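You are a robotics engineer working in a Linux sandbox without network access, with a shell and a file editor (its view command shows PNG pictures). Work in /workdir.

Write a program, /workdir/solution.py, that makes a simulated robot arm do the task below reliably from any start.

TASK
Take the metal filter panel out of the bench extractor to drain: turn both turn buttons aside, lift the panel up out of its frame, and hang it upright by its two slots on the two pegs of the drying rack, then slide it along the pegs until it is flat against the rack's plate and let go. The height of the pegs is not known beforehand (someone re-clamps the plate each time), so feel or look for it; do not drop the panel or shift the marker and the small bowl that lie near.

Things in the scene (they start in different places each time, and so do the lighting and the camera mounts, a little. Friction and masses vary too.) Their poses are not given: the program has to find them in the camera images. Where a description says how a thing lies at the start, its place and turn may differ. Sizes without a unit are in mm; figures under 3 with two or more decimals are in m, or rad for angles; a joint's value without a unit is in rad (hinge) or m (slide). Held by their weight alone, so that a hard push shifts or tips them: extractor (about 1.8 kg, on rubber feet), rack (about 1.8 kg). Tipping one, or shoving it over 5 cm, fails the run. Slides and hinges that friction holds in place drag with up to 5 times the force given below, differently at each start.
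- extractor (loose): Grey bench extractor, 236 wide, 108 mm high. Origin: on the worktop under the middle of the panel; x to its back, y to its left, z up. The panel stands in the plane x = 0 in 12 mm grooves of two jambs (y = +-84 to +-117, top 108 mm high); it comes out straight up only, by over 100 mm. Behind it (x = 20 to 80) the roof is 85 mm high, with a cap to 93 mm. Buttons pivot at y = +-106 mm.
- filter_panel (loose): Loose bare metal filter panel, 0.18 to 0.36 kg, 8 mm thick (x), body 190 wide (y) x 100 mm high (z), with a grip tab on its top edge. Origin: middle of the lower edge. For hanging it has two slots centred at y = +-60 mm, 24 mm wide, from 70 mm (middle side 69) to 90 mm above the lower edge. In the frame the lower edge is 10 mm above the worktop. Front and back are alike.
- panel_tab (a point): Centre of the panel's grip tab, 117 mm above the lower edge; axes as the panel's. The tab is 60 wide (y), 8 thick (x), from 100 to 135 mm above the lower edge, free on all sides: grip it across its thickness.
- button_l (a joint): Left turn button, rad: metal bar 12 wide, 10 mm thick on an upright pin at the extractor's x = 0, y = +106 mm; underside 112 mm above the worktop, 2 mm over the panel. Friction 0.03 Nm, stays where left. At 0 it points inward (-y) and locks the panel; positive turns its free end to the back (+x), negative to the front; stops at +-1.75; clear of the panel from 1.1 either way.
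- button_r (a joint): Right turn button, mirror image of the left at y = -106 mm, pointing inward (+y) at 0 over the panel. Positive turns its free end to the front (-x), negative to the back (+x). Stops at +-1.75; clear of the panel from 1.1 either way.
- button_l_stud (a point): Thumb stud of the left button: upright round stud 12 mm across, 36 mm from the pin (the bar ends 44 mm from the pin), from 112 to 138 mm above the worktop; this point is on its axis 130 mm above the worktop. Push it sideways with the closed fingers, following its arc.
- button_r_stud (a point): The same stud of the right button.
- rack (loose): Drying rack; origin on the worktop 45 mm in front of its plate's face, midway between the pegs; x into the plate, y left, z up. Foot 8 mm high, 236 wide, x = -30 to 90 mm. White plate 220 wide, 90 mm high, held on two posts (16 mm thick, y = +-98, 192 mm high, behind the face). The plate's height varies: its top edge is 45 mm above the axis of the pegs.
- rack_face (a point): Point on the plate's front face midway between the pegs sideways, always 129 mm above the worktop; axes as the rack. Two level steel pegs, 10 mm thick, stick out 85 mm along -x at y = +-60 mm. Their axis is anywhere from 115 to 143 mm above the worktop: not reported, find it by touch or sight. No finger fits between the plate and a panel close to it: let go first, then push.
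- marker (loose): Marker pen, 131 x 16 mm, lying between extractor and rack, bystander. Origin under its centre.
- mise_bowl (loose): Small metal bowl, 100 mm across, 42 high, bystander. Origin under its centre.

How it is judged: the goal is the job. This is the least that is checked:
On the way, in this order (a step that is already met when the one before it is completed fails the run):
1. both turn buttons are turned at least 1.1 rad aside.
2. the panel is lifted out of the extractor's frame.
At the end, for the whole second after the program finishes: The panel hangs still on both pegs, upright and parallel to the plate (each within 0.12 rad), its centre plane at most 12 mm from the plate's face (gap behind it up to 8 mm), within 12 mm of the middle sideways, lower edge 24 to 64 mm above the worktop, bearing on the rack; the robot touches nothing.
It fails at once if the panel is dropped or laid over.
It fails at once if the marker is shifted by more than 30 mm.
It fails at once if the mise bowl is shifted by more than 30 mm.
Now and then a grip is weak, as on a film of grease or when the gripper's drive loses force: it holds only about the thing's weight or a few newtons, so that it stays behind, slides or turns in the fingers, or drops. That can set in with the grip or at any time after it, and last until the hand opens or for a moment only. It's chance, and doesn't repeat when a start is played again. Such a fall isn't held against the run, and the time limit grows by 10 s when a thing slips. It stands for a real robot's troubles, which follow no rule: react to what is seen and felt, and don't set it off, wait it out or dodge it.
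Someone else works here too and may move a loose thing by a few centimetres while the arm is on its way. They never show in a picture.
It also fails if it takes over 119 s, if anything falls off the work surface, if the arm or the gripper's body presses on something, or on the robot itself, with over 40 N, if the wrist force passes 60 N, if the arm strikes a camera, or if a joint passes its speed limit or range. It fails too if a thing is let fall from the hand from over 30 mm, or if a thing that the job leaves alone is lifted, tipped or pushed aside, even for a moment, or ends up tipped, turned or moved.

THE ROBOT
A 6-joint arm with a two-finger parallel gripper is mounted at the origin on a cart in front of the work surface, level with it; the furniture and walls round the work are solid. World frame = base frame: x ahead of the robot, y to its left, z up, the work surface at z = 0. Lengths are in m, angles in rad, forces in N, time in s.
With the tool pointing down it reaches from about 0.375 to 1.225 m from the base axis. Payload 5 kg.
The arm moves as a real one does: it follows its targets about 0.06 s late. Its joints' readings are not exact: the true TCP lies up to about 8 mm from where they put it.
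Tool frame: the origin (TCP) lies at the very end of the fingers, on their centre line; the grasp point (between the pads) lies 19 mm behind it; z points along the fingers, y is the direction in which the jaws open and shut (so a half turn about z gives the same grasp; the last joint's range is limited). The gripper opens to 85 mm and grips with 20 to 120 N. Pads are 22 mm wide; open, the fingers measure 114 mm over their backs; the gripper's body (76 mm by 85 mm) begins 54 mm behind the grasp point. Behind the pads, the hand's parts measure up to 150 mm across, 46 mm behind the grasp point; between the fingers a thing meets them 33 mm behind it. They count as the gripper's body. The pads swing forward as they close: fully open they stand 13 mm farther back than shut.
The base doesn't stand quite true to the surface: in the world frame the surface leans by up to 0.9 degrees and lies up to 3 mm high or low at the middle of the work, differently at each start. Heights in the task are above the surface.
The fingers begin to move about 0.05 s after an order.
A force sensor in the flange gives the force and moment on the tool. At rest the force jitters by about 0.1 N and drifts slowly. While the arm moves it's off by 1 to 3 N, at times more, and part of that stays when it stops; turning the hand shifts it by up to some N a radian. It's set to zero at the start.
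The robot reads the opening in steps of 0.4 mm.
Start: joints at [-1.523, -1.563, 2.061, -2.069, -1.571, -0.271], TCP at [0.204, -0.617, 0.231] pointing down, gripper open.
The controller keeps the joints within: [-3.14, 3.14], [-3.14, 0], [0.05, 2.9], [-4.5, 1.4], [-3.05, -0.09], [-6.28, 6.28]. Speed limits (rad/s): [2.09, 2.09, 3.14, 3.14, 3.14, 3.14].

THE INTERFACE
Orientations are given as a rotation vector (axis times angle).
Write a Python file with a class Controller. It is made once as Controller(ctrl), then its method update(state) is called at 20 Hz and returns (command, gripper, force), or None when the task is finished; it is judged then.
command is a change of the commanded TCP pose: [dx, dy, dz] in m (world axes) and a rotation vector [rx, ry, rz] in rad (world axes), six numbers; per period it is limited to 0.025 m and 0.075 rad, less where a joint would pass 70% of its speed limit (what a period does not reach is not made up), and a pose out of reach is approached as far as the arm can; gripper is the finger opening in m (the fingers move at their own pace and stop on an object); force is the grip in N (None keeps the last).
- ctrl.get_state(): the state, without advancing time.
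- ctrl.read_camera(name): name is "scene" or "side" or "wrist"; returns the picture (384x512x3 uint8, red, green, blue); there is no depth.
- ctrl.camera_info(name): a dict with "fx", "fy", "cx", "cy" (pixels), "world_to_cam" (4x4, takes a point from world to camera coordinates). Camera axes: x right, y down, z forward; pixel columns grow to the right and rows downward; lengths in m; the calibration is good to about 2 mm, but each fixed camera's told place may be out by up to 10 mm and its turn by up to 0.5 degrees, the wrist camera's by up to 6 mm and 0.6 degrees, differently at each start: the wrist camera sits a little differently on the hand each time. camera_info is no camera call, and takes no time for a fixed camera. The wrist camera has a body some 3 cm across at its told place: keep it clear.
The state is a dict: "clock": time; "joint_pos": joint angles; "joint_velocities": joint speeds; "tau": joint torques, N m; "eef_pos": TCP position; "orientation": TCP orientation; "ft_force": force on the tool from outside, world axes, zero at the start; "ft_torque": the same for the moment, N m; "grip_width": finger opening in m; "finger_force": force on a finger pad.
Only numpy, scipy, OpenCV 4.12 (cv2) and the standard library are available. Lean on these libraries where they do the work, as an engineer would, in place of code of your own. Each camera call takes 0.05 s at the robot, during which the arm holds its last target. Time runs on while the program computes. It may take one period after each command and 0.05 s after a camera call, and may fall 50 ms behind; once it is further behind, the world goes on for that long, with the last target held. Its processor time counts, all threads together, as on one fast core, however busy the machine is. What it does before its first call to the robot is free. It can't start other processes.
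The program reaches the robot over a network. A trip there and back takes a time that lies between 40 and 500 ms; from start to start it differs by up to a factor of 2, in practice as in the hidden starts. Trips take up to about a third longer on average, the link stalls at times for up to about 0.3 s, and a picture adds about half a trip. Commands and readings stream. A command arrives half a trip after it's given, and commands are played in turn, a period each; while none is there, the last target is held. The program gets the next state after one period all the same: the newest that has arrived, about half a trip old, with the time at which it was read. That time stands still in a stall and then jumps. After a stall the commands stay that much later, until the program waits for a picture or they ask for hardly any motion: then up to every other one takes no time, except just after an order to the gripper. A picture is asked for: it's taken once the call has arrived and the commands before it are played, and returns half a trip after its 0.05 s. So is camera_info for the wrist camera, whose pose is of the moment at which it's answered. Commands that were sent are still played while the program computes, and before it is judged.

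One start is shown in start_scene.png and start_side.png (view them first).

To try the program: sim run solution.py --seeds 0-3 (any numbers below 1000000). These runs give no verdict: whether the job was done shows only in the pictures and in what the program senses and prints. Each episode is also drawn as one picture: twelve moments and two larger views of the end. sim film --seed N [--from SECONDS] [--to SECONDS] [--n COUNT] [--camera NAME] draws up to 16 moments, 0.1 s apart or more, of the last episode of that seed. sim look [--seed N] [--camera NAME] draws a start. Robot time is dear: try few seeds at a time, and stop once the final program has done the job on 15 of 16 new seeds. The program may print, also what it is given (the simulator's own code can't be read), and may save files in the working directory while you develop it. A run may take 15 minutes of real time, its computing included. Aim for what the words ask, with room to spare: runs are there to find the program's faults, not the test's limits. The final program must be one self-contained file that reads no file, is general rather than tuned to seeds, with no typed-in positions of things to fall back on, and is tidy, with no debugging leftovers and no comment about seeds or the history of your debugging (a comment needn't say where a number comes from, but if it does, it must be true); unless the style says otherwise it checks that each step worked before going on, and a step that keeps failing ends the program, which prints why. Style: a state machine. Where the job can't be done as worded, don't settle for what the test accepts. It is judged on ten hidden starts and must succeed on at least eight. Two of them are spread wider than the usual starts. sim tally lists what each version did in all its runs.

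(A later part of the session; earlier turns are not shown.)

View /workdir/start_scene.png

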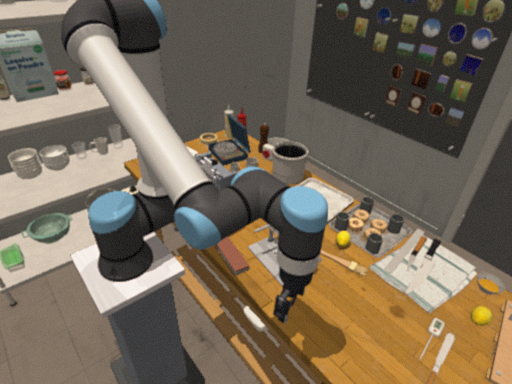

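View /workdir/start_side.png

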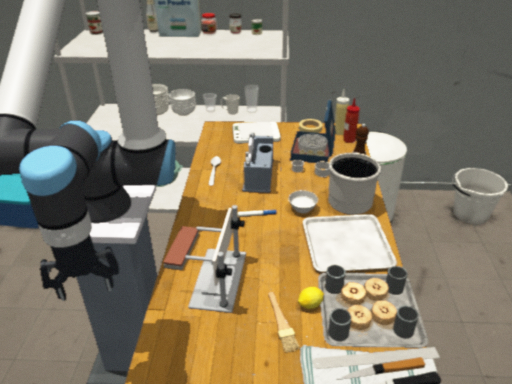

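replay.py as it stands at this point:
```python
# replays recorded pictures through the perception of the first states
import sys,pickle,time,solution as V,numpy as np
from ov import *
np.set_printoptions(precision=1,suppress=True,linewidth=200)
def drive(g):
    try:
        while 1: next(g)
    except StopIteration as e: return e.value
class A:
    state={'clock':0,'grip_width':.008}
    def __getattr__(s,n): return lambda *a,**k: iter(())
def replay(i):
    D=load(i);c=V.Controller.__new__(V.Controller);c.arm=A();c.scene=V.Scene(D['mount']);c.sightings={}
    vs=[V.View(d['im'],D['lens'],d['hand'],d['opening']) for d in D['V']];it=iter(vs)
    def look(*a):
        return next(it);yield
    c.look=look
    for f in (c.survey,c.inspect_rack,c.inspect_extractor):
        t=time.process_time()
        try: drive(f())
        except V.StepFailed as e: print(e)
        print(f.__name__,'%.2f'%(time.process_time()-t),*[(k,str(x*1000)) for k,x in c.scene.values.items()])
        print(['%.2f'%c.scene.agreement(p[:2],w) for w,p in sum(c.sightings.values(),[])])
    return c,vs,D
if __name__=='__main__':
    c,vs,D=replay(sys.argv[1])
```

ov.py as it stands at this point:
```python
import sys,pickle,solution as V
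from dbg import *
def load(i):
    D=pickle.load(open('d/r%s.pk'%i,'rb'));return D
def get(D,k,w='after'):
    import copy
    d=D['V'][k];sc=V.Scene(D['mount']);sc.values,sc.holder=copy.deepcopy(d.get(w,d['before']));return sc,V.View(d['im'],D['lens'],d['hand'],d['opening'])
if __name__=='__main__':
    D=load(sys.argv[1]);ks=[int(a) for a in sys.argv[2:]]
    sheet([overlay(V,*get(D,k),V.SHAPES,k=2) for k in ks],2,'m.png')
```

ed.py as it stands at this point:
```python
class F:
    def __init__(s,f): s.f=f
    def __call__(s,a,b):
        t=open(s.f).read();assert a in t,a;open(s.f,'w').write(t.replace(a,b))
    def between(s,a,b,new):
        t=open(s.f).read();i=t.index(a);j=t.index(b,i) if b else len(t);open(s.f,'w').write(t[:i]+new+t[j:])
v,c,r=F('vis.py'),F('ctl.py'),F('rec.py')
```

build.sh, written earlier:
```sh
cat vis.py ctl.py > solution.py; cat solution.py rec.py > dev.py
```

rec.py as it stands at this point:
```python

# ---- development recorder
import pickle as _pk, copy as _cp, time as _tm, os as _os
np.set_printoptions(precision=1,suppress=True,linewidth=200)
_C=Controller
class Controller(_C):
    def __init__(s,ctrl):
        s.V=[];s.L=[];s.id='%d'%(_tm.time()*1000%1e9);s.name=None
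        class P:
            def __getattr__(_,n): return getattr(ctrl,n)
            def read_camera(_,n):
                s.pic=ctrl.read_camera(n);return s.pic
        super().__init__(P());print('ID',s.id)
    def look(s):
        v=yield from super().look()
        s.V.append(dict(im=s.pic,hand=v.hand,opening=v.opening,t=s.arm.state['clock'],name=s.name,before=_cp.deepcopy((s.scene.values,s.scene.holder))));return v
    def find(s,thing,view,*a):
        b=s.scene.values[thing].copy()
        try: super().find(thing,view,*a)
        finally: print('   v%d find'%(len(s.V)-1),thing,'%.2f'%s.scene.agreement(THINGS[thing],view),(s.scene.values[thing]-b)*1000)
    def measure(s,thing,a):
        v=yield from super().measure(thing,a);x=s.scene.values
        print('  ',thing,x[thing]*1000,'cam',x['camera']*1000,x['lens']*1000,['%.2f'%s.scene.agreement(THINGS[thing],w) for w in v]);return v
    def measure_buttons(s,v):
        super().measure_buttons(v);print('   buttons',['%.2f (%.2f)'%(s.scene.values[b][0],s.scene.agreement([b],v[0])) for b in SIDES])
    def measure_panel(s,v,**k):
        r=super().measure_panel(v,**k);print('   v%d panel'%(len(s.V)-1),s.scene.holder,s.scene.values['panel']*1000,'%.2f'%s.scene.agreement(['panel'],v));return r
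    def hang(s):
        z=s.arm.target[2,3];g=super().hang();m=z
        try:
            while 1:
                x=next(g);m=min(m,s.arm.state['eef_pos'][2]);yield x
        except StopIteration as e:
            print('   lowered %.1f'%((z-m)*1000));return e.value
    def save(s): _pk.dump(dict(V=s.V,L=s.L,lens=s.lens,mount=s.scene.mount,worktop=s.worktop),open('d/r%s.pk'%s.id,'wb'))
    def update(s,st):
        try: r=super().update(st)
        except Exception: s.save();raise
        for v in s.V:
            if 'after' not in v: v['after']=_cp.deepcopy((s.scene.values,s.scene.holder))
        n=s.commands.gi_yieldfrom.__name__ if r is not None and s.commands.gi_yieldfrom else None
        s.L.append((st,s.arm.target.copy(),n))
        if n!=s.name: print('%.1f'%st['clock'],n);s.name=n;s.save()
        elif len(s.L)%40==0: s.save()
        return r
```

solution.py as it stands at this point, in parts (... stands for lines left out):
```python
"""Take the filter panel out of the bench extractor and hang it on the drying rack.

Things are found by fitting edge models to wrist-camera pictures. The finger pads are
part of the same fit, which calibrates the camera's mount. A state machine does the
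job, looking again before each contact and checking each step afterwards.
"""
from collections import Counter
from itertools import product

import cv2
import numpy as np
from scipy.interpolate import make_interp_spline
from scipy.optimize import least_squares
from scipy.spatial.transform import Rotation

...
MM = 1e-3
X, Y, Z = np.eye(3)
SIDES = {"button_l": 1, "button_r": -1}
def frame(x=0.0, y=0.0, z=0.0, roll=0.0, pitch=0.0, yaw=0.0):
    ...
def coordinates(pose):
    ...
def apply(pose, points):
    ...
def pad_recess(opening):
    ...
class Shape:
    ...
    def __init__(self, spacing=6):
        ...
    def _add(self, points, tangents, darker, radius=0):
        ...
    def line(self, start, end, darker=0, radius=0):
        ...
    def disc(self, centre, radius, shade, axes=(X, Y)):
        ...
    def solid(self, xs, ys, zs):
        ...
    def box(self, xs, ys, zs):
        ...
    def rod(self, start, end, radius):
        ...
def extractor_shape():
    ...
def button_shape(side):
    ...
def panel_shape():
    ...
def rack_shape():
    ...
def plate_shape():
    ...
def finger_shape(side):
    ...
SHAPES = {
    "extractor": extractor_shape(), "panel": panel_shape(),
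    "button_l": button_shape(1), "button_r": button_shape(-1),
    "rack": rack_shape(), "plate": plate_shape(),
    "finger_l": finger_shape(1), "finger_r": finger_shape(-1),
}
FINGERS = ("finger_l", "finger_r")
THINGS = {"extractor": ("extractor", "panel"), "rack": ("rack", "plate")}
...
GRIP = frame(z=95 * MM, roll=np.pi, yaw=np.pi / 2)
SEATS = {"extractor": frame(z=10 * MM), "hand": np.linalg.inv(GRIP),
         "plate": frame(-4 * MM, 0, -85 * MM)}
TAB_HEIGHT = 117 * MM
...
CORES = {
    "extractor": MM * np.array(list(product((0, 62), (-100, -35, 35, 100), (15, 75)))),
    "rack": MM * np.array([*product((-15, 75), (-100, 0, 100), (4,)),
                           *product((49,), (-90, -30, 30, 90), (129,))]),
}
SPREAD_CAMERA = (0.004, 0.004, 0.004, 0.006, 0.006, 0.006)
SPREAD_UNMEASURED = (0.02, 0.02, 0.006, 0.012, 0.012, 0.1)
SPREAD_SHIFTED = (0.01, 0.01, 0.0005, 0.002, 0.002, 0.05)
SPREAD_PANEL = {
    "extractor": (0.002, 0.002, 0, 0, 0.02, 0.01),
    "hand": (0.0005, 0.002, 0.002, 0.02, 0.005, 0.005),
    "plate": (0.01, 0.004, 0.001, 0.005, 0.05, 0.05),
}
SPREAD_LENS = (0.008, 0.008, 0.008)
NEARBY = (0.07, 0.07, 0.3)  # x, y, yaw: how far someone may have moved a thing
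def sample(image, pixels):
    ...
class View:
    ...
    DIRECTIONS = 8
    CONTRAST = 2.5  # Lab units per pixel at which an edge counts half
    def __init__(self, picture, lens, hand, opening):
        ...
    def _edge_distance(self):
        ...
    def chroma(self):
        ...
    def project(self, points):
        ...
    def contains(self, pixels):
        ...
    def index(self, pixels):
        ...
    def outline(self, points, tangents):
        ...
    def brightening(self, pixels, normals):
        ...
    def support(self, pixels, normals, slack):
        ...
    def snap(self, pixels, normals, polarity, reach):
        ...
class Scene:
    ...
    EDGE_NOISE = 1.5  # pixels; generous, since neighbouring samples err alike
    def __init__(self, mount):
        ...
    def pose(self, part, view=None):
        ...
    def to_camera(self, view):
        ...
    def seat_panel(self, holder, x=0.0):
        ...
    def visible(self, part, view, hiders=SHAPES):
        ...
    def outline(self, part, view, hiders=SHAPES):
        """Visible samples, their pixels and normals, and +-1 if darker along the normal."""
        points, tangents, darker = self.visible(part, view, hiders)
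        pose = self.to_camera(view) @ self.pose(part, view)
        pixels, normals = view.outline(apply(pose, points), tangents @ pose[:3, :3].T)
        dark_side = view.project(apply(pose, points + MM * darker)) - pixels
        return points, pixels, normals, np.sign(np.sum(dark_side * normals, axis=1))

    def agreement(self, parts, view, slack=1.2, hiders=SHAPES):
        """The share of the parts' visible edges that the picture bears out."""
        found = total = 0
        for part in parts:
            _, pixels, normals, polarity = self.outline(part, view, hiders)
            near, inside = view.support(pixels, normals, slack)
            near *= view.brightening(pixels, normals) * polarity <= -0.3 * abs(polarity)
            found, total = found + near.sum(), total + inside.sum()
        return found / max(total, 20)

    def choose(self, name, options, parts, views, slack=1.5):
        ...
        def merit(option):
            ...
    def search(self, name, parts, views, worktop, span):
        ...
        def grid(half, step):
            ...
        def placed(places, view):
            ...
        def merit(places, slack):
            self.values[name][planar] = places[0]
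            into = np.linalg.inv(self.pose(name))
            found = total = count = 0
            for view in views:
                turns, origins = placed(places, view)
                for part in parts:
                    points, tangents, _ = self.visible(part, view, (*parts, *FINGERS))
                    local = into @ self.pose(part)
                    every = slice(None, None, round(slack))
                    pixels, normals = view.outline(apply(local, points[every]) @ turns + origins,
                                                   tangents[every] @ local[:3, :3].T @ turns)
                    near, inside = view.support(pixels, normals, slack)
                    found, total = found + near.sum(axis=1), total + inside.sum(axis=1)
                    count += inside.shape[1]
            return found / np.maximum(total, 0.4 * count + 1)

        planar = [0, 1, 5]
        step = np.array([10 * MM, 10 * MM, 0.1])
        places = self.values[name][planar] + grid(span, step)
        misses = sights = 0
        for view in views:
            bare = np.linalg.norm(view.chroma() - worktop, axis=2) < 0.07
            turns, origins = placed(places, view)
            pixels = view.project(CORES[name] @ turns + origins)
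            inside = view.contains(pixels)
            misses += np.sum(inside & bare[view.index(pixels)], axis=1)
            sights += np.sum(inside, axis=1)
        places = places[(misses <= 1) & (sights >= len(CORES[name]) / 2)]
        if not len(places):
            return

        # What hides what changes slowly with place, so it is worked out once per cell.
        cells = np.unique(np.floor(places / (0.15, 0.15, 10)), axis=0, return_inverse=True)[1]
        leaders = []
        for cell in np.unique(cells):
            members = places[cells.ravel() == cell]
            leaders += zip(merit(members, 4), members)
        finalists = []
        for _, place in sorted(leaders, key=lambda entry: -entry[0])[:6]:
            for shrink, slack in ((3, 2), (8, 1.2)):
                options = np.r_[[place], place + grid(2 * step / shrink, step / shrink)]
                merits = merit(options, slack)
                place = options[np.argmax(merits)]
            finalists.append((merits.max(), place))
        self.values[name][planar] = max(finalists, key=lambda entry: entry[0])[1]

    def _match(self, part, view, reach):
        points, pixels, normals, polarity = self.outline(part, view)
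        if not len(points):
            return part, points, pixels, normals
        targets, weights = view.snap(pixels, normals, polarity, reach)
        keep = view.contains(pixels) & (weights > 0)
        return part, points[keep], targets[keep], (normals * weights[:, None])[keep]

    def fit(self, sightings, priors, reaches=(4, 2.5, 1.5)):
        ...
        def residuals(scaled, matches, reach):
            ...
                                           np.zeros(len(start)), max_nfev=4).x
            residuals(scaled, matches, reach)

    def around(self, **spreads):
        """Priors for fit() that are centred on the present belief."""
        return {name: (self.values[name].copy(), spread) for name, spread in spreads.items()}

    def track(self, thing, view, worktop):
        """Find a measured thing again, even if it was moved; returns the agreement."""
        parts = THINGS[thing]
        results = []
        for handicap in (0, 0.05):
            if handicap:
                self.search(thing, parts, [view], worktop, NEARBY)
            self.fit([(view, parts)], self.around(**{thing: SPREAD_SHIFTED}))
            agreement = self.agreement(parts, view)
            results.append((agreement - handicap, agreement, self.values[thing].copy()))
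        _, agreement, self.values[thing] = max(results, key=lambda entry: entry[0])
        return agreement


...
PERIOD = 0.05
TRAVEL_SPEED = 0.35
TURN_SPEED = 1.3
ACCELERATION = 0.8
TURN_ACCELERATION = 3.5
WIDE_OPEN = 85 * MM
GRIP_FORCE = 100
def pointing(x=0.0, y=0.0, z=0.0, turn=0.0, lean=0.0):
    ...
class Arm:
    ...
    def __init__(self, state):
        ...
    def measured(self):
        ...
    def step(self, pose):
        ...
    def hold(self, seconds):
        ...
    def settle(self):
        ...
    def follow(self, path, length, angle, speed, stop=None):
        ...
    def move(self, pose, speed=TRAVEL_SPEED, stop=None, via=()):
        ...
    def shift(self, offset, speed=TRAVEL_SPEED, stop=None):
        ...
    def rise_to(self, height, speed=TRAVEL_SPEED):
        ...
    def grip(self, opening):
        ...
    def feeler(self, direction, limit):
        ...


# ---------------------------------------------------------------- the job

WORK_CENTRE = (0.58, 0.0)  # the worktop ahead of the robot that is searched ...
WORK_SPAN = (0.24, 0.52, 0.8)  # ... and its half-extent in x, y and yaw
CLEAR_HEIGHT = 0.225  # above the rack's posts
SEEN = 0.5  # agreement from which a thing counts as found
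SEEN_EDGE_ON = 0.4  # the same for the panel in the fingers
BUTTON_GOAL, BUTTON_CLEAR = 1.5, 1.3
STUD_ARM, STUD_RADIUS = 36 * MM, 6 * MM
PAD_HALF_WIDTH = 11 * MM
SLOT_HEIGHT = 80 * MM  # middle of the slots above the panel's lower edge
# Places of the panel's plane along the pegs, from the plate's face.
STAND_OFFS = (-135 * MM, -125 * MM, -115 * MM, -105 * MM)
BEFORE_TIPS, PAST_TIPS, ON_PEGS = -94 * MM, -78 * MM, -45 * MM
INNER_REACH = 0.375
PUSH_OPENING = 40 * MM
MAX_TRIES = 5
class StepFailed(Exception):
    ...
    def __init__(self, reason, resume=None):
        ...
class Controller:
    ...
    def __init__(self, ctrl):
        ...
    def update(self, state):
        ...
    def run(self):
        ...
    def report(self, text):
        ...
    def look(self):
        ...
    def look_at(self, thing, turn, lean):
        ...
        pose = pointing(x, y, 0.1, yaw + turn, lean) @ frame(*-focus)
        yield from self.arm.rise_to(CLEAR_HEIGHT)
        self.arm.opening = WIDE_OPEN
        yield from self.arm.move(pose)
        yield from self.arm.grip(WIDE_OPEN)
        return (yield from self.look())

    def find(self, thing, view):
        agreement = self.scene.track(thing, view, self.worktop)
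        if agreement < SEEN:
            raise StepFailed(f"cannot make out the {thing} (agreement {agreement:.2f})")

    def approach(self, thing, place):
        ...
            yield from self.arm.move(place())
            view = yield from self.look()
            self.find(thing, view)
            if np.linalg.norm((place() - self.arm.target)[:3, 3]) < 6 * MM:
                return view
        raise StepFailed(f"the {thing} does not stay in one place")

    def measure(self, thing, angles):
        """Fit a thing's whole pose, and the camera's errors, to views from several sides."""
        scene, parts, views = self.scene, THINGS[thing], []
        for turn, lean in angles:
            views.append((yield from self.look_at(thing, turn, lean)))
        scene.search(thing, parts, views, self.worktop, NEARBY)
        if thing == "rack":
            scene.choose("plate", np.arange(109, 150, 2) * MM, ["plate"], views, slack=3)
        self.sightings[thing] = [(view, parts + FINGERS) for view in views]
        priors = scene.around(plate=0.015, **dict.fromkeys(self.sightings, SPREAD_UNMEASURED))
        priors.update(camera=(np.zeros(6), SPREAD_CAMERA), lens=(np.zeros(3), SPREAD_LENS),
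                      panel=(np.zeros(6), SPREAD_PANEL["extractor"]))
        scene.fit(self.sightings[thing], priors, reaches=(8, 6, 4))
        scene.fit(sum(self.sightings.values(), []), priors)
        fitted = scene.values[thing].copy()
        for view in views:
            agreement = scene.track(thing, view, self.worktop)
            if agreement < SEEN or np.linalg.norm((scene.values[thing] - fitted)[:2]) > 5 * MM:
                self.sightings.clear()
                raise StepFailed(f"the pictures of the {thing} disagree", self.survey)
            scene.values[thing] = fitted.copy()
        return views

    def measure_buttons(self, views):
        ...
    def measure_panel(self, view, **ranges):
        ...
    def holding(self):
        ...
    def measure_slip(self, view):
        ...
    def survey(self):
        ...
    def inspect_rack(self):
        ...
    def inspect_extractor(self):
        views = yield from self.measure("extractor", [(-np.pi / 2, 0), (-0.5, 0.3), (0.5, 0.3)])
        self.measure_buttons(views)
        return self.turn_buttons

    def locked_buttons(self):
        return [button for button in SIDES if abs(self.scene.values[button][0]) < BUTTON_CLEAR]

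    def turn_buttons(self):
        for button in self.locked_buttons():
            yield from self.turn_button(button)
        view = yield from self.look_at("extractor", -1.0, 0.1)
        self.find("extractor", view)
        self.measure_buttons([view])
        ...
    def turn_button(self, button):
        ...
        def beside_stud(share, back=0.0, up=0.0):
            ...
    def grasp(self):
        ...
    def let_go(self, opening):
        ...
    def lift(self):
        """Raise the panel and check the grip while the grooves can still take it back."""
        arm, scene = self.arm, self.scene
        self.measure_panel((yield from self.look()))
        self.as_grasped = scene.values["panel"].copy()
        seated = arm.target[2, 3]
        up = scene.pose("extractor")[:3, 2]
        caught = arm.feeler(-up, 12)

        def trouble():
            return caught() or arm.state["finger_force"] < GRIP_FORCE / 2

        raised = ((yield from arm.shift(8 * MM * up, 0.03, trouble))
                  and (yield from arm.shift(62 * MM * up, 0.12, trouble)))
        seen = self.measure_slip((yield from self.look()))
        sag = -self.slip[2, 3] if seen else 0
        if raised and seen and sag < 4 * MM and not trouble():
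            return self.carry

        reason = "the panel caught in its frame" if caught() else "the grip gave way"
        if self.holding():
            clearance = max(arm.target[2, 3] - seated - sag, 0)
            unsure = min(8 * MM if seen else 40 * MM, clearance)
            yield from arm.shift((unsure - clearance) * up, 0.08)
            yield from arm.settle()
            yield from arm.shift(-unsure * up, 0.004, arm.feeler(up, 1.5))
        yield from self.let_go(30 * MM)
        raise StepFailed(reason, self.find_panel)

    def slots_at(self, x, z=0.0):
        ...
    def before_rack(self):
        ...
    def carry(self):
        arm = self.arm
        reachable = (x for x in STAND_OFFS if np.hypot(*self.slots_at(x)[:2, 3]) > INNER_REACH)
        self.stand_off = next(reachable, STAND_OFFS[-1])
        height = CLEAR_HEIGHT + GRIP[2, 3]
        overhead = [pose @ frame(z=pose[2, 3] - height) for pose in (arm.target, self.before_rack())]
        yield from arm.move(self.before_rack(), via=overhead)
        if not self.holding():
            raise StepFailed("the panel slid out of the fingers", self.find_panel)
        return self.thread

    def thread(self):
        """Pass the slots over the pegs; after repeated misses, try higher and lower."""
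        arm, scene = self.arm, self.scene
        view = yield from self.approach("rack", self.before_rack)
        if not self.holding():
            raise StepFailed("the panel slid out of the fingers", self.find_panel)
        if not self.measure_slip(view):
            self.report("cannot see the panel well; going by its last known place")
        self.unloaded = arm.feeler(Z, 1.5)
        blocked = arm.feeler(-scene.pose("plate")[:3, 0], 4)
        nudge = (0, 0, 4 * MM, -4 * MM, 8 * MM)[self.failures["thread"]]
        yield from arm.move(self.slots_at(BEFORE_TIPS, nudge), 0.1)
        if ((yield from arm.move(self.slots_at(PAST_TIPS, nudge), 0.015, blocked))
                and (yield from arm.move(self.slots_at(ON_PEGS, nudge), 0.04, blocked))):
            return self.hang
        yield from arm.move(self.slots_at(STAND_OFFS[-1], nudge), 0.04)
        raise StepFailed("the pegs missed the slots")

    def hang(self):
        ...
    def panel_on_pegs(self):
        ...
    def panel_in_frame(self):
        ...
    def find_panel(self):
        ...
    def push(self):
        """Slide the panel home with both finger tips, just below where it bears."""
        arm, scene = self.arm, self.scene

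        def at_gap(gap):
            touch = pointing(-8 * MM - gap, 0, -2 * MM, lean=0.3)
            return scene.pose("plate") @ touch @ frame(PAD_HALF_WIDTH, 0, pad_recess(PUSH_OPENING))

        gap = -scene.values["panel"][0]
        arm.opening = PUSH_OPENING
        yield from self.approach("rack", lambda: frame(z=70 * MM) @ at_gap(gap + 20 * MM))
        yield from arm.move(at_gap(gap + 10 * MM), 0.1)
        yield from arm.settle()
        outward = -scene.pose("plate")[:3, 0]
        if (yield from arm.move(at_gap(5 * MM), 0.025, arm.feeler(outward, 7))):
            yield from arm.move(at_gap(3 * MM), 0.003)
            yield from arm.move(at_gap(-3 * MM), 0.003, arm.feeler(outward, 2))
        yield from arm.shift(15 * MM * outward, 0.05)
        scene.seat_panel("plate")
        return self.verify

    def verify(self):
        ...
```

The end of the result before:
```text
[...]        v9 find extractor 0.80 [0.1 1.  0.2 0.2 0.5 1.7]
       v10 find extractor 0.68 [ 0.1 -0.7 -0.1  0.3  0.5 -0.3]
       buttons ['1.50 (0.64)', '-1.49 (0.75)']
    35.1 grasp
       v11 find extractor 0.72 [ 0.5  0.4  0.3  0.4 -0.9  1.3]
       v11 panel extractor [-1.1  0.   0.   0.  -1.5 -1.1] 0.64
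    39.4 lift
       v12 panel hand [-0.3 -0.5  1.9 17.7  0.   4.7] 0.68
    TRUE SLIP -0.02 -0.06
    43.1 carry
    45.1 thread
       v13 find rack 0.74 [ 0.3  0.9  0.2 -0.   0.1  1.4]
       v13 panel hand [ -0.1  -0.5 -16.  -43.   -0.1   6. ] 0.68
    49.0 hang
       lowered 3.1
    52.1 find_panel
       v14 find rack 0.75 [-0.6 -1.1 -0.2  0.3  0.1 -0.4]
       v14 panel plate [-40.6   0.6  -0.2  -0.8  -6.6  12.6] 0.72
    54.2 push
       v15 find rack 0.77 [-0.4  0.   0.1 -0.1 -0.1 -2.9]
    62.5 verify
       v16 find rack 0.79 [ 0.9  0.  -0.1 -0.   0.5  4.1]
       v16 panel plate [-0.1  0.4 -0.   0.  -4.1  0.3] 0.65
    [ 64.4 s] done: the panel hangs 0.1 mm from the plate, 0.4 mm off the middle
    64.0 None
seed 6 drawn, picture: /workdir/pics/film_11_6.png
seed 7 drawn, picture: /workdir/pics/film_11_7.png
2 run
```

```bash
cd /workdir; cat > st.py <<'E'
import sys,io,contextlib,copy
import replay as R
from ov import *
i=sys.argv[1];D0=load(i);rng=np.random.default_rng(0)
for g in (1,.55,1.35):
    D=copy.deepcopy(D0)
    for d in D['V']: d['im']=np.clip(d['im']*g*np.array([1,1,1] if g==1 else [.93,1,1.1])+rng.normal(0,2*(g!=1),d['im'].shape),0,255).astype('uint8')
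    R.load=lambda _:D
    with contextlib.redirect_stdout(io.StringIO()) as o: c,vs,_=R.replay(i)
    x=c.scene.values;print(i,g,'FAIL' if 'disagree' in o.getvalue() or 'cannot' in o.getvalue() else 'ok',x['rack'][:3]*1000,x['plate']*1000,x['extractor'][:3]*1000,x['button_l']*100,x['button_r']*100,o.getvalue().splitlines()[-1])
    for k,d in enumerate(D['V']):
        th={'turn_buttons':'extractor','grasp':'extractor','thread':'rack','push':'rack','verify':'rack','find_panel':None}.get(d['name'])
        if not th: continue
        for t in range(2):
            sc,v=get(D,k);true=sc.values[th].copy();a=rng.uniform(0,7);r=rng.uniform(.008,.045)
            sc.values[th][[0,1,5]]+=r*np.cos(a),r*np.sin(a),rng.normal()*.06*t
            ag=sc.track(th,v,c.worktop);e=(sc.values[th]-true)*1000
            if np.abs(e[:3]).max()>1.5 or ag<.55: print('   ',k,d['name'],round(ag,2),e)
E
export OMP_NUM_THREADS=1 OPENBLAS_NUM_THREADS=1; echo 215605232 215605279 215605206 215605203 216529980 216529981 | xargs -n1 -P4 sh -c 'python3 st.py $0 > d/st$0.txt 2>&1'; cat d/st*.txt
```

```text
215605203 1 ok [510.  196.1  -3.8] [137.9] [ 442.5 -192.8   -9.3] [25.4] [25.3] ['0.81', '0.79', '0.80', '0.69', '0.83', '0.83']
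215605203 0.55 ok [510.  196.1  -3.9] [138.] [ 442.5 -192.8   -9.3] [25.4] [25.3] ['0.78', '0.77', '0.80', '0.67', '0.82', '0.81']
    9 turn_buttons 0.66 [  34.   -12.5   -0.     0.    -0.  -257.4]
    15 grasp 0.45 [-0.5 -4.6  0.1  0.1 -0.5 -1.4]
    21 push 0.71 [ 45.9 -46.4  -0.   -0.    0.    8.6]
    21 push 0.72 [ 45.9 -46.4   0.1  -0.    0.1   8.7]
215605203 1.35 ok [510.1 196.1  -3.4] [138.] [ 442.6 -192.8   -9.3] [25.5] [25.4] ['0.79', '0.76', '0.80', '0.70', '0.84', '0.82']
    9 turn_buttons 0.58 [  19.9   -6.6    0.1    0.1    0.1 -110.8]
    15 grasp 0.36 [ 18.2  49.    0.   -0.   -0.3 -66.4]
    21 push 0.58 [106.3 -41.3   0.   -0.2   0.    4.7]
215605206 1 ok [ 540.7 -110.5   -4.7] [125.8] [513.6 229.4  -5.2] [15.5] [30.7] ['0.77', '0.77', '0.81', '0.66', '0.84', '0.84']
215605206 0.55 ok [ 540.7 -110.4   -4.6] [125.8] [513.6 229.5  -5.2] [15.6] [30.6] ['0.73', '0.74', '0.77', '0.65', '0.84', '0.83']
215605206 1.35 ok [ 540.8 -110.5   -4.6] [126.1] [513.6 229.3  -5.1] [15.8] [30.6] ['0.75', '0.72', '0.81', '0.67', '0.82', '0.83']
215605232 1 ok [ 497.1 -136.6   -9.1] [132.2] [499.8 267.8  -5.7] [8.7] [-1.2] ['0.81', '0.76', '0.78', '0.70', '0.82', '0.82']
215605232 0.55 ok [ 497.1 -136.6   -8.9] [132.1] [499.8 267.8  -5.5] [8.8] [-1.2] ['0.81', '0.77', '0.78', '0.70', '0.81', '0.81']
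215605232 1.35 ok [ 497.1 -136.6   -8.8] [132.] [499.8 267.7  -5.6] [8.9] [-1.2] ['0.79', '0.76', '0.78', '0.70', '0.83', '0.83']
215605279 1 ok [425.3 194.5 -10.3] [142.6] [ 521.8 -149.   -11. ] [3.7] [16.6] ['0.73', '0.75', '0.76', '0.63', '0.78', '0.75']
    8 turn_buttons 0.16 [ 10.2  26.7   0.   -0.    0.1 -13. ]
    17 push 0.69 [ 55.  -25.2  -0.1   0.1   0.2  10.3]
215605279 0.55 ok [425.3 194.6 -10.3] [142.6] [ 521.8 -149.   -11. ] [3.8] [16.4] ['0.72', '0.74', '0.72', '0.59', '0.79', '0.75']
    8 turn_buttons 0.08 [ 28.3  33.4   0.   -0.    0.  -42.2]
    17 push 0.67 [ 55.  -25.2  -0.1   0.    0.1  10.5]
215605279 1.35 ok [425.3 194.7 -10.5] [142.9] [ 521.9 -148.9  -11.3] [3.7] [16.7] ['0.72', '0.74', '0.76', '0.63', '0.78', '0.75']
216529980 1 ok [ 547.4 -130.5   -5.3] [136.8] [426.7 211.9  -2.9] [26.4] [21.] ['0.80', '0.81', '0.80', '0.68', '0.84', '0.84']
    9 turn_buttons 0.09 [18.5  4.9 -0.  -0.1 -0.1 13.9]
216529980 0.55 ok [ 547.4 -130.4   -5.2] [136.9] [426.7 212.   -2.8] [28.4] [21.] ['0.75', '0.79', '0.81', '0.66', '0.83', '0.84']
216529980 1.35 ok [ 547.5 -130.4   -5.3] [137.] [426.8 211.9  -3. ] [26.4] [21.1] ['0.76', '0.77', '0.81', '0.69', '0.84', '0.85']
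216529981 1 ok [403.3 230.1  -3.9] [131.1] [422.6 -82.5  -6.8] [-5.3] [2.8] ['0.78', '0.78', '0.78', '0.70', '0.83', '0.84']
    15 push 0.54 [ 7.5  1.6  0.  -0.6 -0.1 48. ]
216529981 0.55 ok [403.3 230.1  -3.8] [131.1] [422.6 -82.4  -6.8] [-5.2] [2.9] ['0.78', '0.77', '0.76', '0.67', '0.80', '0.84']
    15 push 0.55 [52.6 -3.2  0.  -0.1 -0.2 18. ]
    15 push 0.55 [52.6 -3.2  0.   0.1 -0.3 18. ]
216529981 1.35 ok [403.4 230.2  -3.8] [131.4] [422.6 -82.5  -6.8] [-5.3] [1.6] ['0.78', '0.77', '0.77', '0.71', '0.83', '0.83']
```

```bash
cd /workdir; python3 - <<'E'
from ed import *
v('''    def agreement(self, parts, view, slack=1.2, hiders=SHAPES):
        """The share of the parts' visible edges that the picture bears out."""
''','''    def tally(self, parts, view, slack=1.2, hiders=SHAPES):
        """How many of the parts' visible edge samples the picture bears out, of how many."""
''')
v('''        return found / max(total, 20)
''','''        return found, total

    def agreement(self, parts, view, slack=1.2, hiders=SHAPES):
        found, total = self.tally(parts, view, slack, hiders)
        return found / max(total, 20)

    def clear_of_hand(self, view):
        """Mask of the pixels that the hand does not cover."""
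        mask = np.ones(view.size[::-1], np.uint8)
        for finger in FINGERS:
            pose = self.to_camera(view) @ self.pose(finger, view)
            for box in SHAPES[finger].boxes:
                corners = view.project(apply(pose, np.array(list(product(*box.T)))))
                cv2.fillConvexPoly(mask, cv2.convexHull(corners.astype(np.int32)), 0)
        return mask > 0
''')
v('= places[0]','= np.median(places, axis=0)')
v('''            found = total = count = 0
            for view in views:
''','''            evidence = 0
            for view, clear in zip(views, clears):
''')
v.between('                    found, total = found + near.sum(axis=1)','        step = np.array','''                    counted = inside & clear[view.index(pixels)]
                    evidence += np.sum(counted * (near - CHANCE), axis=1)
            return evidence

        clears = [self.clear_of_hand(view) for view in views]
        planar = [0, 1, 5]
''')
v('''        step = np.array([10 * MM, 10 * MM, 0.1])
''','''        step = np.minimum(np.divide(span, (10, 10, 4)), (10 * MM, 10 * MM, 0.1))
''')
v('(misses <= 1) & (sights >= len(CORES[name]) / 2)','(misses <= 1 + sights / 12) & (sights >= len(CORES[name]) / 4)')
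v('np.floor(places / (0.15, 0.15, 10))','np.floor(places[:, :2] / (10 * step[:2]))')
v('''NEARBY = ''','''CHANCE = 0.3  # the agreement that a wrongly placed model finds by accident
NEARBY = ''')
v.between('        for handicap in',None,'''        for moved in (False, True):
            if moved:
                self.search(thing, parts, [view], worktop, NEARBY)
            self.fit([(view, parts)], self.around(**{thing: SPREAD_SHIFTED}))
            found, total = self.tally(parts, view)
            evidence = (found - CHANCE * total) * (0.9 if moved else 1)
            results.append((evidence, self.values[thing].copy()))
        self.values[thing] = max(results, key=lambda entry: entry[0])[1]
        return self.agreement(parts, view)
''')
v('def track(self, thing, view, worktop):','def track(self, thing, view, worktop, load=()):')
v('''        """Find a measured thing again, even if it was moved; returns the agreement."""
        parts = THINGS[thing]''','''        """Find a measured thing and its load again, even if moved; returns the agreement."""
        parts = THINGS[thing] + load''')
c.between('    def find(self','    def measure(self','''    def find(self, thing, view, load=()):
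        before = self.scene.values[thing].copy()
        agreement = self.scene.track(thing, view, self.worktop, load)
        if agreement < SEEN:
            self.scene.values[thing] = before
            raise StepFailed(f"cannot make out the {thing} (agreement {agreement:.2f})")

    def approach(self, thing, place, load=()):
        """Go to place(), which depends on where the thing is, until a look confirms it."""
        for _ in range(MAX_TRIES):
            yield from self.arm.move(place())
            view = yield from self.look()
            try:
                self.find(thing, view, load)
            except StepFailed:
                if self.holding():
                    yield from self.arm.rise_to(CLEAR_HEIGHT + GRIP[2, 3])
                    self.find(thing, (yield from self.look()))
                else:
                    opening = self.arm.opening
                    self.find(thing, (yield from self.look_at(thing, 0, 0.3)), load)
                    yield from self.arm.grip(opening)
            if np.linalg.norm((place() - self.arm.target)[:3, 3]) < 6 * MM:
                return view
        raise StepFailed(f"cannot confirm the place of the {thing} from close by")

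''')
c('at_gap(gap + 20 * MM))','at_gap(gap + 20 * MM),\n                                 load=("panel",))')
F('st.py')("c.worktop);","c.worktop,('panel',)*(d['name']=='push' and d['opening']<.06));")
E
sh build.sh;export OMP_NUM_THREADS=1 OPENBLAS_NUM_THREADS=1; python3 replay.py 216529981 | cut -c1-60; echo 215605232 215605279 215605206 215605203 216529980 216529981 | xargs -n1 -P4 sh -c 'python3 st.py $0 > d/st$0.txt 2>&1'; cat d/st*.txt
```

```text
survey 2.54 ('camera', '[ 0.7 -1.2  2.9  0.9 -1.  -5.4]') ('
[]
[  0.0 s] the pegs are 131.0 mm high
inspect_rack 1.23 ('camera', '[ 0.5  0.3  1.8  2.5  2.3 -4.7
['0.79', '0.79', '0.76']
inspect_extractor 1.97 ('camera', '[ 0.1 -0.2  2.   3.   4.3
['0.78', '0.78', '0.78', '0.70', '0.83', '0.84']
215605203 1 ok [510.  196.1  -3.7] [137.8] [ 442.5 -192.8   -9.3] [25.4] [25.3] ['0.80', '0.78', '0.80', '0.69', '0.83', '0.82']
215605203 0.55 ok [510.  196.1  -3.9] [138.] [ 442.5 -192.8   -9.3] [25.4] [25.3] ['0.78', '0.77', '0.80', '0.67', '0.82', '0.81']
215605203 1.35 ok [510.1 196.1  -3.5] [138.] [ 442.6 -192.8   -9.3] [25.5] [25.4] ['0.79', '0.76', '0.80', '0.70', '0.84', '0.82']
    9 turn_buttons 0.27 [ -18.6  -84.5   -0.    -0.2    0.  -132.9]
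    9 turn_buttons 0.16 [-22.6  72.1   0.1   0.2   0.  333.8]
    15 grasp 0.39 [ 19.3  48.8  -0.1   0.   -0.3 -21.2]
215605206 1 ok [ 540.7 -110.5   -4.7] [125.8] [513.6 229.4  -5.2] [15.5] [30.7] ['0.77', '0.77', '0.81', '0.66', '0.84', '0.84']
215605206 0.55 ok [ 540.7 -110.4   -4.6] [125.8] [513.6 229.5  -5.2] [15.6] [30.6] ['0.73', '0.74', '0.77', '0.65', '0.84', '0.83']
215605206 1.35 ok [ 540.8 -110.5   -4.6] [126.1] [513.6 229.4  -5.1] [15.8] [30.6] ['0.75', '0.73', '0.81', '0.67', '0.82', '0.83']
    9 turn_buttons 0.35 [-16.2 -56.    0.   -0.1  -0.  -62. ]
215605232 1 ok [ 497.1 -136.6   -9.1] [132.2] [499.8 267.8  -5.7] [8.6] [-1.2] ['0.81', '0.76', '0.78', '0.70', '0.82', '0.82']
    9 turn_buttons 0.54 [ 2.4 13.7  0.3  0.2  0.5  0.4]
215605232 0.55 ok [ 497.1 -136.6   -8.9] [132.1] [499.8 267.8  -5.5] [8.8] [-1.2] ['0.81', '0.77', '0.78', '0.70', '0.81', '0.81']
215605232 1.35 ok [ 497.1 -136.6   -8.8] [132.1] [499.8 267.7  -5.6] [8.9] [-1.2] ['0.79', '0.76', '0.78', '0.70', '0.83', '0.83']
    9 turn_buttons 0.55 [ 2.3 13.7  0.3  0.2  0.3  1.1]
215605279 1 ok [425.2 194.5 -10.2] [142.5] [ 521.8 -149.   -10.9] [3.6] [16.5] ['0.73', '0.75', '0.76', '0.64', '0.78', '0.75']
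215605279 0.55 ok [425.3 194.6 -10.3] [142.6] [ 521.8 -149.   -10.9] [3.8] [16.4] ['0.72', '0.74', '0.72', '0.59', '0.79', '0.74']
215605279 1.35 ok [425.3 194.6 -10.4] [142.9] [ 521.8 -148.9  -11. ] [3.7] [16.7] ['0.72', '0.74', '0.76', '0.64', '0.79', '0.75']
    9 turn_buttons 0.63 [-0.6 13.9  0.1 -0.   0.2  1.4]
216529980 1 ok [ 547.4 -130.5   -5.3] [136.8] [426.7 211.9  -2.9] [26.4] [21.] ['0.80', '0.81', '0.80', '0.68', '0.84', '0.84']
    9 turn_buttons 0.31 [ -4.4   1.1   0.    0.1   0.1 -50.1]
216529980 0.55 ok [ 547.4 -130.4   -5.2] [136.9] [426.7 212.   -2.8] [28.4] [21.] ['0.75', '0.79', '0.81', '0.66', '0.83', '0.84']
    9 turn_buttons 0.52 [ -3.2  -1.5   0.    0.2   0.2 -24.5]
216529980 1.35 ok [ 547.5 -130.4   -5.3] [137.] [426.8 211.9  -3. ] [26.4] [21.1] ['0.76', '0.77', '0.81', '0.69', '0.84', '0.85']
216529981 1 ok [403.3 230.1  -3.9] [131.1] [422.6 -82.5  -6.8] [-5.3] [2.8] ['0.78', '0.78', '0.78', '0.70', '0.83', '0.84']
216529981 0.55 ok [403.3 230.1  -3.8] [131.1] [422.6 -82.4  -6.8] [-5.2] [2.9] ['0.78', '0.77', '0.76', '0.67', '0.80', '0.84']
    8 turn_buttons 0.62 [ -5.5 -41.3   0.1  -0.1   0.   -3.1]
    9 turn_buttons 0.54 [ 1.5 13.9  0.2  0.   0.4  0.3]
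216529981 1.35 ok [403.4 230.2  -3.8] [131.5] [422.7 -82.5  -6.8] [-5.3] [1.6] ['0.78', '0.77', '0.77', '0.71', '0.82', '0.83']
    8 turn_buttons 0.64 [ -3.6 -27.9   0.    0.    0.1  -0.7]
```

```bash
cd /workdir; python3 - <<'E'
from ed import *
v.between('        finalists = []','    def _match','''        for keep, shrink, slack in ((30, 3, 3), (8, 7, 2), (4, 15, 1.2)):
            best = np.array([place for _, place in nlargest(keep, leaders, key=itemgetter(0))])
            options = best[:, None] + grid(step / shrink, step / shrink)
            merits = merit(options.reshape(-1, 3), slack).reshape(len(best), -1)
            leaders = [(row.max(), group[row.argmax()]) for row, group in zip(merits, options)]
        self.values[name][planar] = max(leaders, key=itemgetter(0))[1]

''')
v('max(results, key=lambda entry: entry[0])','max(results, key=itemgetter(0))')
v('from itertools import product\n','from heapq import nlargest\nfrom itertools import product\nfrom operator import itemgetter\n')
v('grid(step / shrink, step / shrink)','grid(2 * step / shrink, step / shrink)')
v('((30, 3, 3), (8, 7, 2), (4, 15, 1.2))','((20, 3, 2.6), (5, 8, 1.2))')
c.between('    def approach(self','    def measure(self','''    def approach(self, thing, place, load=()):
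        """Go to place(), which depends on where the thing is, until a look confirms it.

        A close view shows only part of the thing, so a move is measured from farther off.
        """
        arm, scene, opening = self.arm, self.scene, self.arm.opening
        for _ in range(MAX_TRIES):
            arm.opening = opening
            yield from arm.move(place())
            yield from arm.grip(opening)
            view = yield from self.look()
            expected = scene.values[thing].copy()
            agreement = scene.track(thing, view, self.worktop, load)
            if agreement >= SEEN and np.linalg.norm((place() - arm.target)[:3, 3]) < 3 * MM:
                return view
            self.report(f"the {thing} is not where it was")
            scene.values[thing] = expected
            self.find(thing, (yield from self.look_at(thing, 0, 0.3)), load)
        raise StepFailed(f"cannot confirm the place of the {thing} from close by")

''')
c('''        view = yield from self.approach("rack", self.before_rack)
        if not self.holding():
            raise StepFailed("the panel slid out of the fingers", self.find_panel)
''','''        yield from arm.move(self.before_rack())
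        view = yield from self.look()
        if not self.holding():
            raise StepFailed("the panel slid out of the fingers", self.find_panel)
        try:
            self.find("rack", view)
        except StepFailed:
            yield from arm.rise_to(CARRY_HEIGHT)
            self.find("rack", (yield from self.look()))
            yield from self.carry()
''')
c.between('        height = CLEAR_HEIGHT + GRIP','        yield from arm.move(self.before_rack(), via','''        overhead = [pose @ frame(z=pose[2, 3] - CARRY_HEIGHT)
                    for pose in (arm.target, self.before_rack())]
''')
c('''SEEN = 0.5''','''CARRY_HEIGHT = CLEAR_HEIGHT + GRIP[2, 3]
SEEN = 0.5''')
c('''        yield from arm.move(self.slots_at(BEFORE_TIPS, nudge), 0.1)
''','''        yield from arm.move(self.slots_at(BEFORE_TIPS, nudge), 0.1,
                            via=[self.slots_at(STAND_OFFS[-1], nudge)])
''')
r('''    def measure(s,thing''','''    def approach(s,thing,*a,**k):
        b=s.scene.values[thing].copy();v=yield from super().approach(thing,*a,**k)
        print('   v%d close'%(len(s.V)-1),thing,'%.2f'%s.scene.agreement(THINGS[thing],v),(s.scene.values[thing]-b)*1000);return v
    def measure(s,thing''')
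F('st.py')("print('   ',k,d['name']","print('   ',k,d['name'],'WIDE' if d['opening']>.08 else ''")
E
sh build.sh;export OMP_NUM_THREADS=1 OPENBLAS_NUM_THREADS=1; python3 replay.py 216529981 | cut -c1-60; echo 215605232 215605279 215605206 215605203 216529980 216529981 | xargs -n1 -P4 sh -c 'python3 st.py $0 > d/st$0.txt 2>&1'; cat d/st*.txt | cut -c1-100
```

```text
survey 2.61 ('camera', '[ 0.7 -1.2  2.9  0.9 -1.  -5.4]') ('
[]
[  0.0 s] the pegs are 131.0 mm high
inspect_rack 1.29 ('camera', '[ 0.5  0.3  1.8  2.5  2.3 -4.7
['0.79', '0.79', '0.76']
inspect_extractor 2.04 ('camera', '[ 0.1 -0.2  2.   3.   4.3
['0.78', '0.78', '0.78', '0.70', '0.83', '0.84']
215605203 1 ok [510.  196.1  -3.7] [137.8] [ 442.5 -192.8   -9.3] [25.4] [25.3] ['0.80', '0.78', '0.
215605203 0.55 ok [510.  196.1  -3.9] [138.] [ 442.5 -192.8   -9.3] [25.4] [25.3] ['0.78', '0.77', '
215605203 1.35 ok [510.1 196.1  -3.5] [138.] [ 442.6 -192.8   -9.3] [25.5] [25.5] ['0.79', '0.76', '
    9 turn_buttons  0.25 [  9.7 -20.1  -0.    0.    0.  -24.2]
    9 turn_buttons  0.17 [-15.7  58.1   0.    0.1   0.3  44.2]
215605206 1 ok [ 540.7 -110.5   -4.7] [125.8] [513.6 229.4  -5.2] [15.5] [30.7] ['0.77', '0.77', '0.
215605206 0.55 ok [ 540.7 -110.4   -4.6] [125.8] [513.6 229.5  -5.2] [15.6] [30.6] ['0.73', '0.74', 
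215605206 1.35 ok [ 540.8 -110.4   -4.6] [126.1] [513.6 229.4  -5.1] [15.8] [30.6] ['0.75', '0.72', 
215605232 1 ok [ 497.1 -136.6   -9.1] [132.2] [499.8 267.8  -5.7] [8.6] [-1.2] ['0.81', '0.76', '0.7
    9 turn_buttons  0.54 [ 2.4 13.7  0.3  0.3  0.5  0.7]
215605232 0.55 ok [ 497.1 -136.6   -8.9] [132.1] [499.8 267.8  -5.5] [8.8] [-1.2] ['0.81', '0.77', '
215605232 1.35 ok [ 497.1 -136.6   -8.8] [132.1] [499.8 267.7  -5.6] [8.9] [-1.2] ['0.79', '0.76', '
215605279 1 ok [425.2 194.5 -10.2] [142.5] [ 521.8 -149.   -10.8] [3.6] [16.5] ['0.73', '0.75', '0.7
215605279 0.55 ok [425.3 194.6 -10.2] [142.6] [ 521.8 -149.   -10.9] [3.8] [16.4] ['0.72', '0.74', '
215605279 1.35 ok [425.3 194.6 -10.3] [142.9] [ 521.8 -148.9  -11. ] [3.7] [16.7] ['0.72', '0.74', '
216529980 1 ok [ 547.4 -130.5   -5.3] [136.8] [426.7 211.9  -2.9] [26.4] [21.] ['0.80', '0.81', '0.8
    9 turn_buttons  0.31 [ -4.4   1.1   0.    0.1   0.1 -50.1]
216529980 0.55 ok [ 547.4 -130.4   -5.2] [136.9] [426.7 212.   -2.8] [28.4] [21.] ['0.75', '0.79', '
216529980 1.35 ok [ 547.5 -130.4   -5.3] [137.] [426.8 211.9  -3. ] [26.4] [21.1] ['0.76', '0.77', '
216529981 1 ok [403.3 230.1  -3.9] [131.1] [422.6 -82.5  -6.8] [-5.3] [2.8] ['0.78', '0.78', '0.78',
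216529981 0.55 ok [403.3 230.1  -3.8] [131.1] [422.6 -82.4  -6.8] [-5.2] [2.9] ['0.78', '0.77', '0.7
    8 turn_buttons  0.63 [ -3.6 -27.9   0.   -0.1   0.1  -0.8]
    9 turn_buttons  0.54 [ 1.5 13.9  0.2  0.1  0.4  0.5]
216529981 1.35 ok [403.4 230.2  -3.8] [131.5] [422.6 -82.5  -6.8] [-5.3] [1.6] ['0.78', '0.77', '0.7
    8 turn_buttons  0.64 [ -3.6 -27.9   0.    0.    0.1  -0.7]
```

```bash
cd /workdir; python3 - <<'E'
from ed import *
c('''            yield from self.carry()
''','''            raise StepFailed("the rack could only be made out from above", self.carry)
''')
E
sh build.sh; cat > inj.py <<'E'

_D=Controller
class Controller(_D):
    done=set()
    def once(s,k):
        r=k not in s.done;s.done.add(k);return r
    def turn_button(s,b):
        if b=='button_r' and s.once(1): s.scene.values['extractor'][:2]+=(.004,.028)
        yield from super().turn_button(b)
    def carry(s):
        if s.once(2): s.scene.values['rack'][[0,1,5]]+=(-.03,.025,.06)
        return (yield from super().carry())
    def measure_slip(s,v):
        r=super().measure_slip(v)
        if s.name=='thread' and s.once(3): s.scene.values['rack'][1]+=.02
        return r
E
cat dev.py inj.py > devinj.py; sim run devinj.py --seeds 8-9
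```

```text
seed 8: ran (75.44 s, 9.34 s of it while the program computed)
  peaks (forces smoothed over 0.04 s; joint_speed as a share of its limit): {'wrist_N': 8.63, 'joint_speed': 0.59}; upsets: ['rack was moved 16 mm at 53.8 s']
  printed:
    ID 217427269
    0.1 survey
    5.4 inspect_rack
       rack [ 425.4 -233.5   -8.3    5.1   12.8  -66. ] cam [ 1.2 -1.3  2.   0.1 -0.1 -9.7] [6.7 2.  8.7] ['0.81', '0.80', '0.81']
    [ 14.6 s] the pegs are 127.5 mm high
    14.3 inspect_extractor
       extractor [534.8 313.7  -9.2  -2.   10.5 123.1] cam [  0.6  -1.7   1.7  -0.5   1.2 -14.8] [3.9 0.8 5.3] ['0.66', '0.80', '0.82']
       buttons ['-0.20 (0.61)', '0.20 (0.58)']
    21.8 turn_buttons
       v8 close extractor 0.90 [-0.6 -0.1  0.1 -0.  -0.1 -2.3]
    [ 32.2 s] the extractor is not where it was
       v10 find extractor 0.84 [ -3.3 -28.2  -0.2   0.2   0.3   3.4]
       v11 close extractor 0.84 [ -4.1 -27.9  -0.1   0.1   0.9   3.6]
       v12 find extractor 0.76 [ 0.5  0.1 -0.1  0.  -0.2 -1.3]
       buttons ['1.48 (0.73)', '-1.52 (0.83)']
    42.4 grasp
       v13 close extractor 0.72 [ 0.2  0.4  0.3  0.2 -1.1  1.9]
       v13 panel extractor [-0.9  0.1  0.   0.   2.  -0.8] 0.67
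    46.8 lift
       v14 panel hand [-0.1 -0.5  2.7 11.7  0.9  3.4] 0.71
       v15 panel hand [ 0.  -0.4  3.5  0.4  3.7  5.8] 0.74
    48.6 carry
    52.2 thread
       v16 find rack 0.73 [ 30.9 -24.6   0.2   0.7  -1.2 -59.7]
       v16 panel hand [ 0.1 -0.1  3.8 -3.5  2.5  7.6] 0.77
    56.3 hang
       lowered 6.1
    60.5 find_panel
       v17 find rack 0.71 [ 7.9 -7.4  0.   0.  -0.4 -1.9]
       v17 panel plate [-49.4   6.6  -0.4  -0.6   5.2   9.8] 0.78
    62.8 push
       v18 close rack 0.74 [ 0.1  0.1  0.2  0.1 -0.1 -1.6]
    71.8 verify
       v19 find rack 0.76 [ 0.6 -0.2 -0.2  0.5  0.4  5.2]
       v19 panel plate [-0.4  6.5  0.1 -0.4 -7.  -1.1] 0.70
    [ 73.6 s] done: the panel hangs 0.4 mm from the plate, 6.5 mm off the middle
    73.3 None
seed 9: ran (71.88 s, 9.11 s of it while the program computed)
  peaks (forces smoothed over 0.04 s; joint_speed as a share of its limit): {'wrist_N': 7.76, 'joint_speed': 0.59}; upsets: ['rack was moved 22 mm at 48.6 s']
  printed:
    ID 217427264
    0.1 survey
    5.0 inspect_rack
       rack [541.1 203.6 -10.2  -2.4  19.9 169.8] cam [-2.9 -0.5  1.9 -2.2  2.5 -0.8] [7.1 5.  3.5] ['0.81', '0.80', '0.80']
    [ 12.7 s] the pegs are 137.4 mm high
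    12.4 inspect_extractor
       extractor [ 441.6 -198.8   -7.     5.9   14.5  114.1] cam [-3.6 -1.1  2.6 -4.1  3.7 -4.6] [6.1 2.4 3.8] ['0.68', '0.82', '0.81']
       buttons ['0.19 (0.67)', '0.31 (0.57)']
    19.2 turn_buttons
       v8 close extractor 0.82 [-0.9 -1.3  0.1 -0.3  0.9 -0.8]
    [ 28.3 s] the extractor is not where it was
       v10 find extractor 0.84 [ -3.2 -26.8  -0.3   0.1   0.    0.1]
       v11 close extractor 0.88 [ -3.1 -27.8  -0.3  -0.    0.4   2.3]
       v12 find extractor 0.78 [-0.4  1.3  0.   0.2 -0.6 -3.6]
       buttons ['1.46 (0.68)', '-1.54 (0.83)']
    38.2 grasp
       v13 close extractor 0.62 [ 0.6 -0.3  0.4  0.4 -1.1  6.7]
       v13 panel extractor [-1.  -0.1  0.   0.   1.7 -3.2] 0.63
    42.4 lift
       v14 panel hand [-0.2 -0.1  1.9  4.6 -0.8  2.7] 0.62
       v15 panel hand [-0.2 -0.1  2.1 -4.9  0.   4.3] 0.64
    44.0 carry
    47.1 thread
       v16 find rack 0.79 [ 31.1 -25.2   0.    0.3   0.3 -59. ]
       v16 panel hand [ -0.2   0.3   2.5 -10.9  -0.5   5.1] 0.66
    [ 49.5 s] thread: the pegs missed the slots
       v17 find rack 0.75 [  0.2 -27.6  -0.   -0.7  -1.    6.2]
       v17 panel hand [ -0.1   0.4   2.7 -12.5  -0.8   5.5] 0.67
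    53.7 hang
       lowered 5.6
    57.6 find_panel
       v18 find rack 0.76 [-0.9  0.1 -0.1  0.3  0.7 -3.8]
       v18 panel plate [-40.2  -0.4  -0.    0.9   0.1   8.8] 0.80
    60.0 push
       v19 close rack 0.69 [-0.3 -0.4  0.2  0.1  0.6 -0.3]
    68.3 verify
       v20 find rack 0.79 [ 0.7  0.5 -0.3  0.3  0.2  0.5]
       v20 panel plate [-0.3 -0.6 -0.2  0.4 -7.   0.7] 0.71
    [ 70.1 s] done: the panel hangs 0.3 mm from the plate, -0.6 mm off the middle
    69.8 None
seed 8 drawn, picture: /workdir/pics/film_13_8.png
seed 9 drawn, picture: /workdir/pics/film_13_9.png
2 run
```

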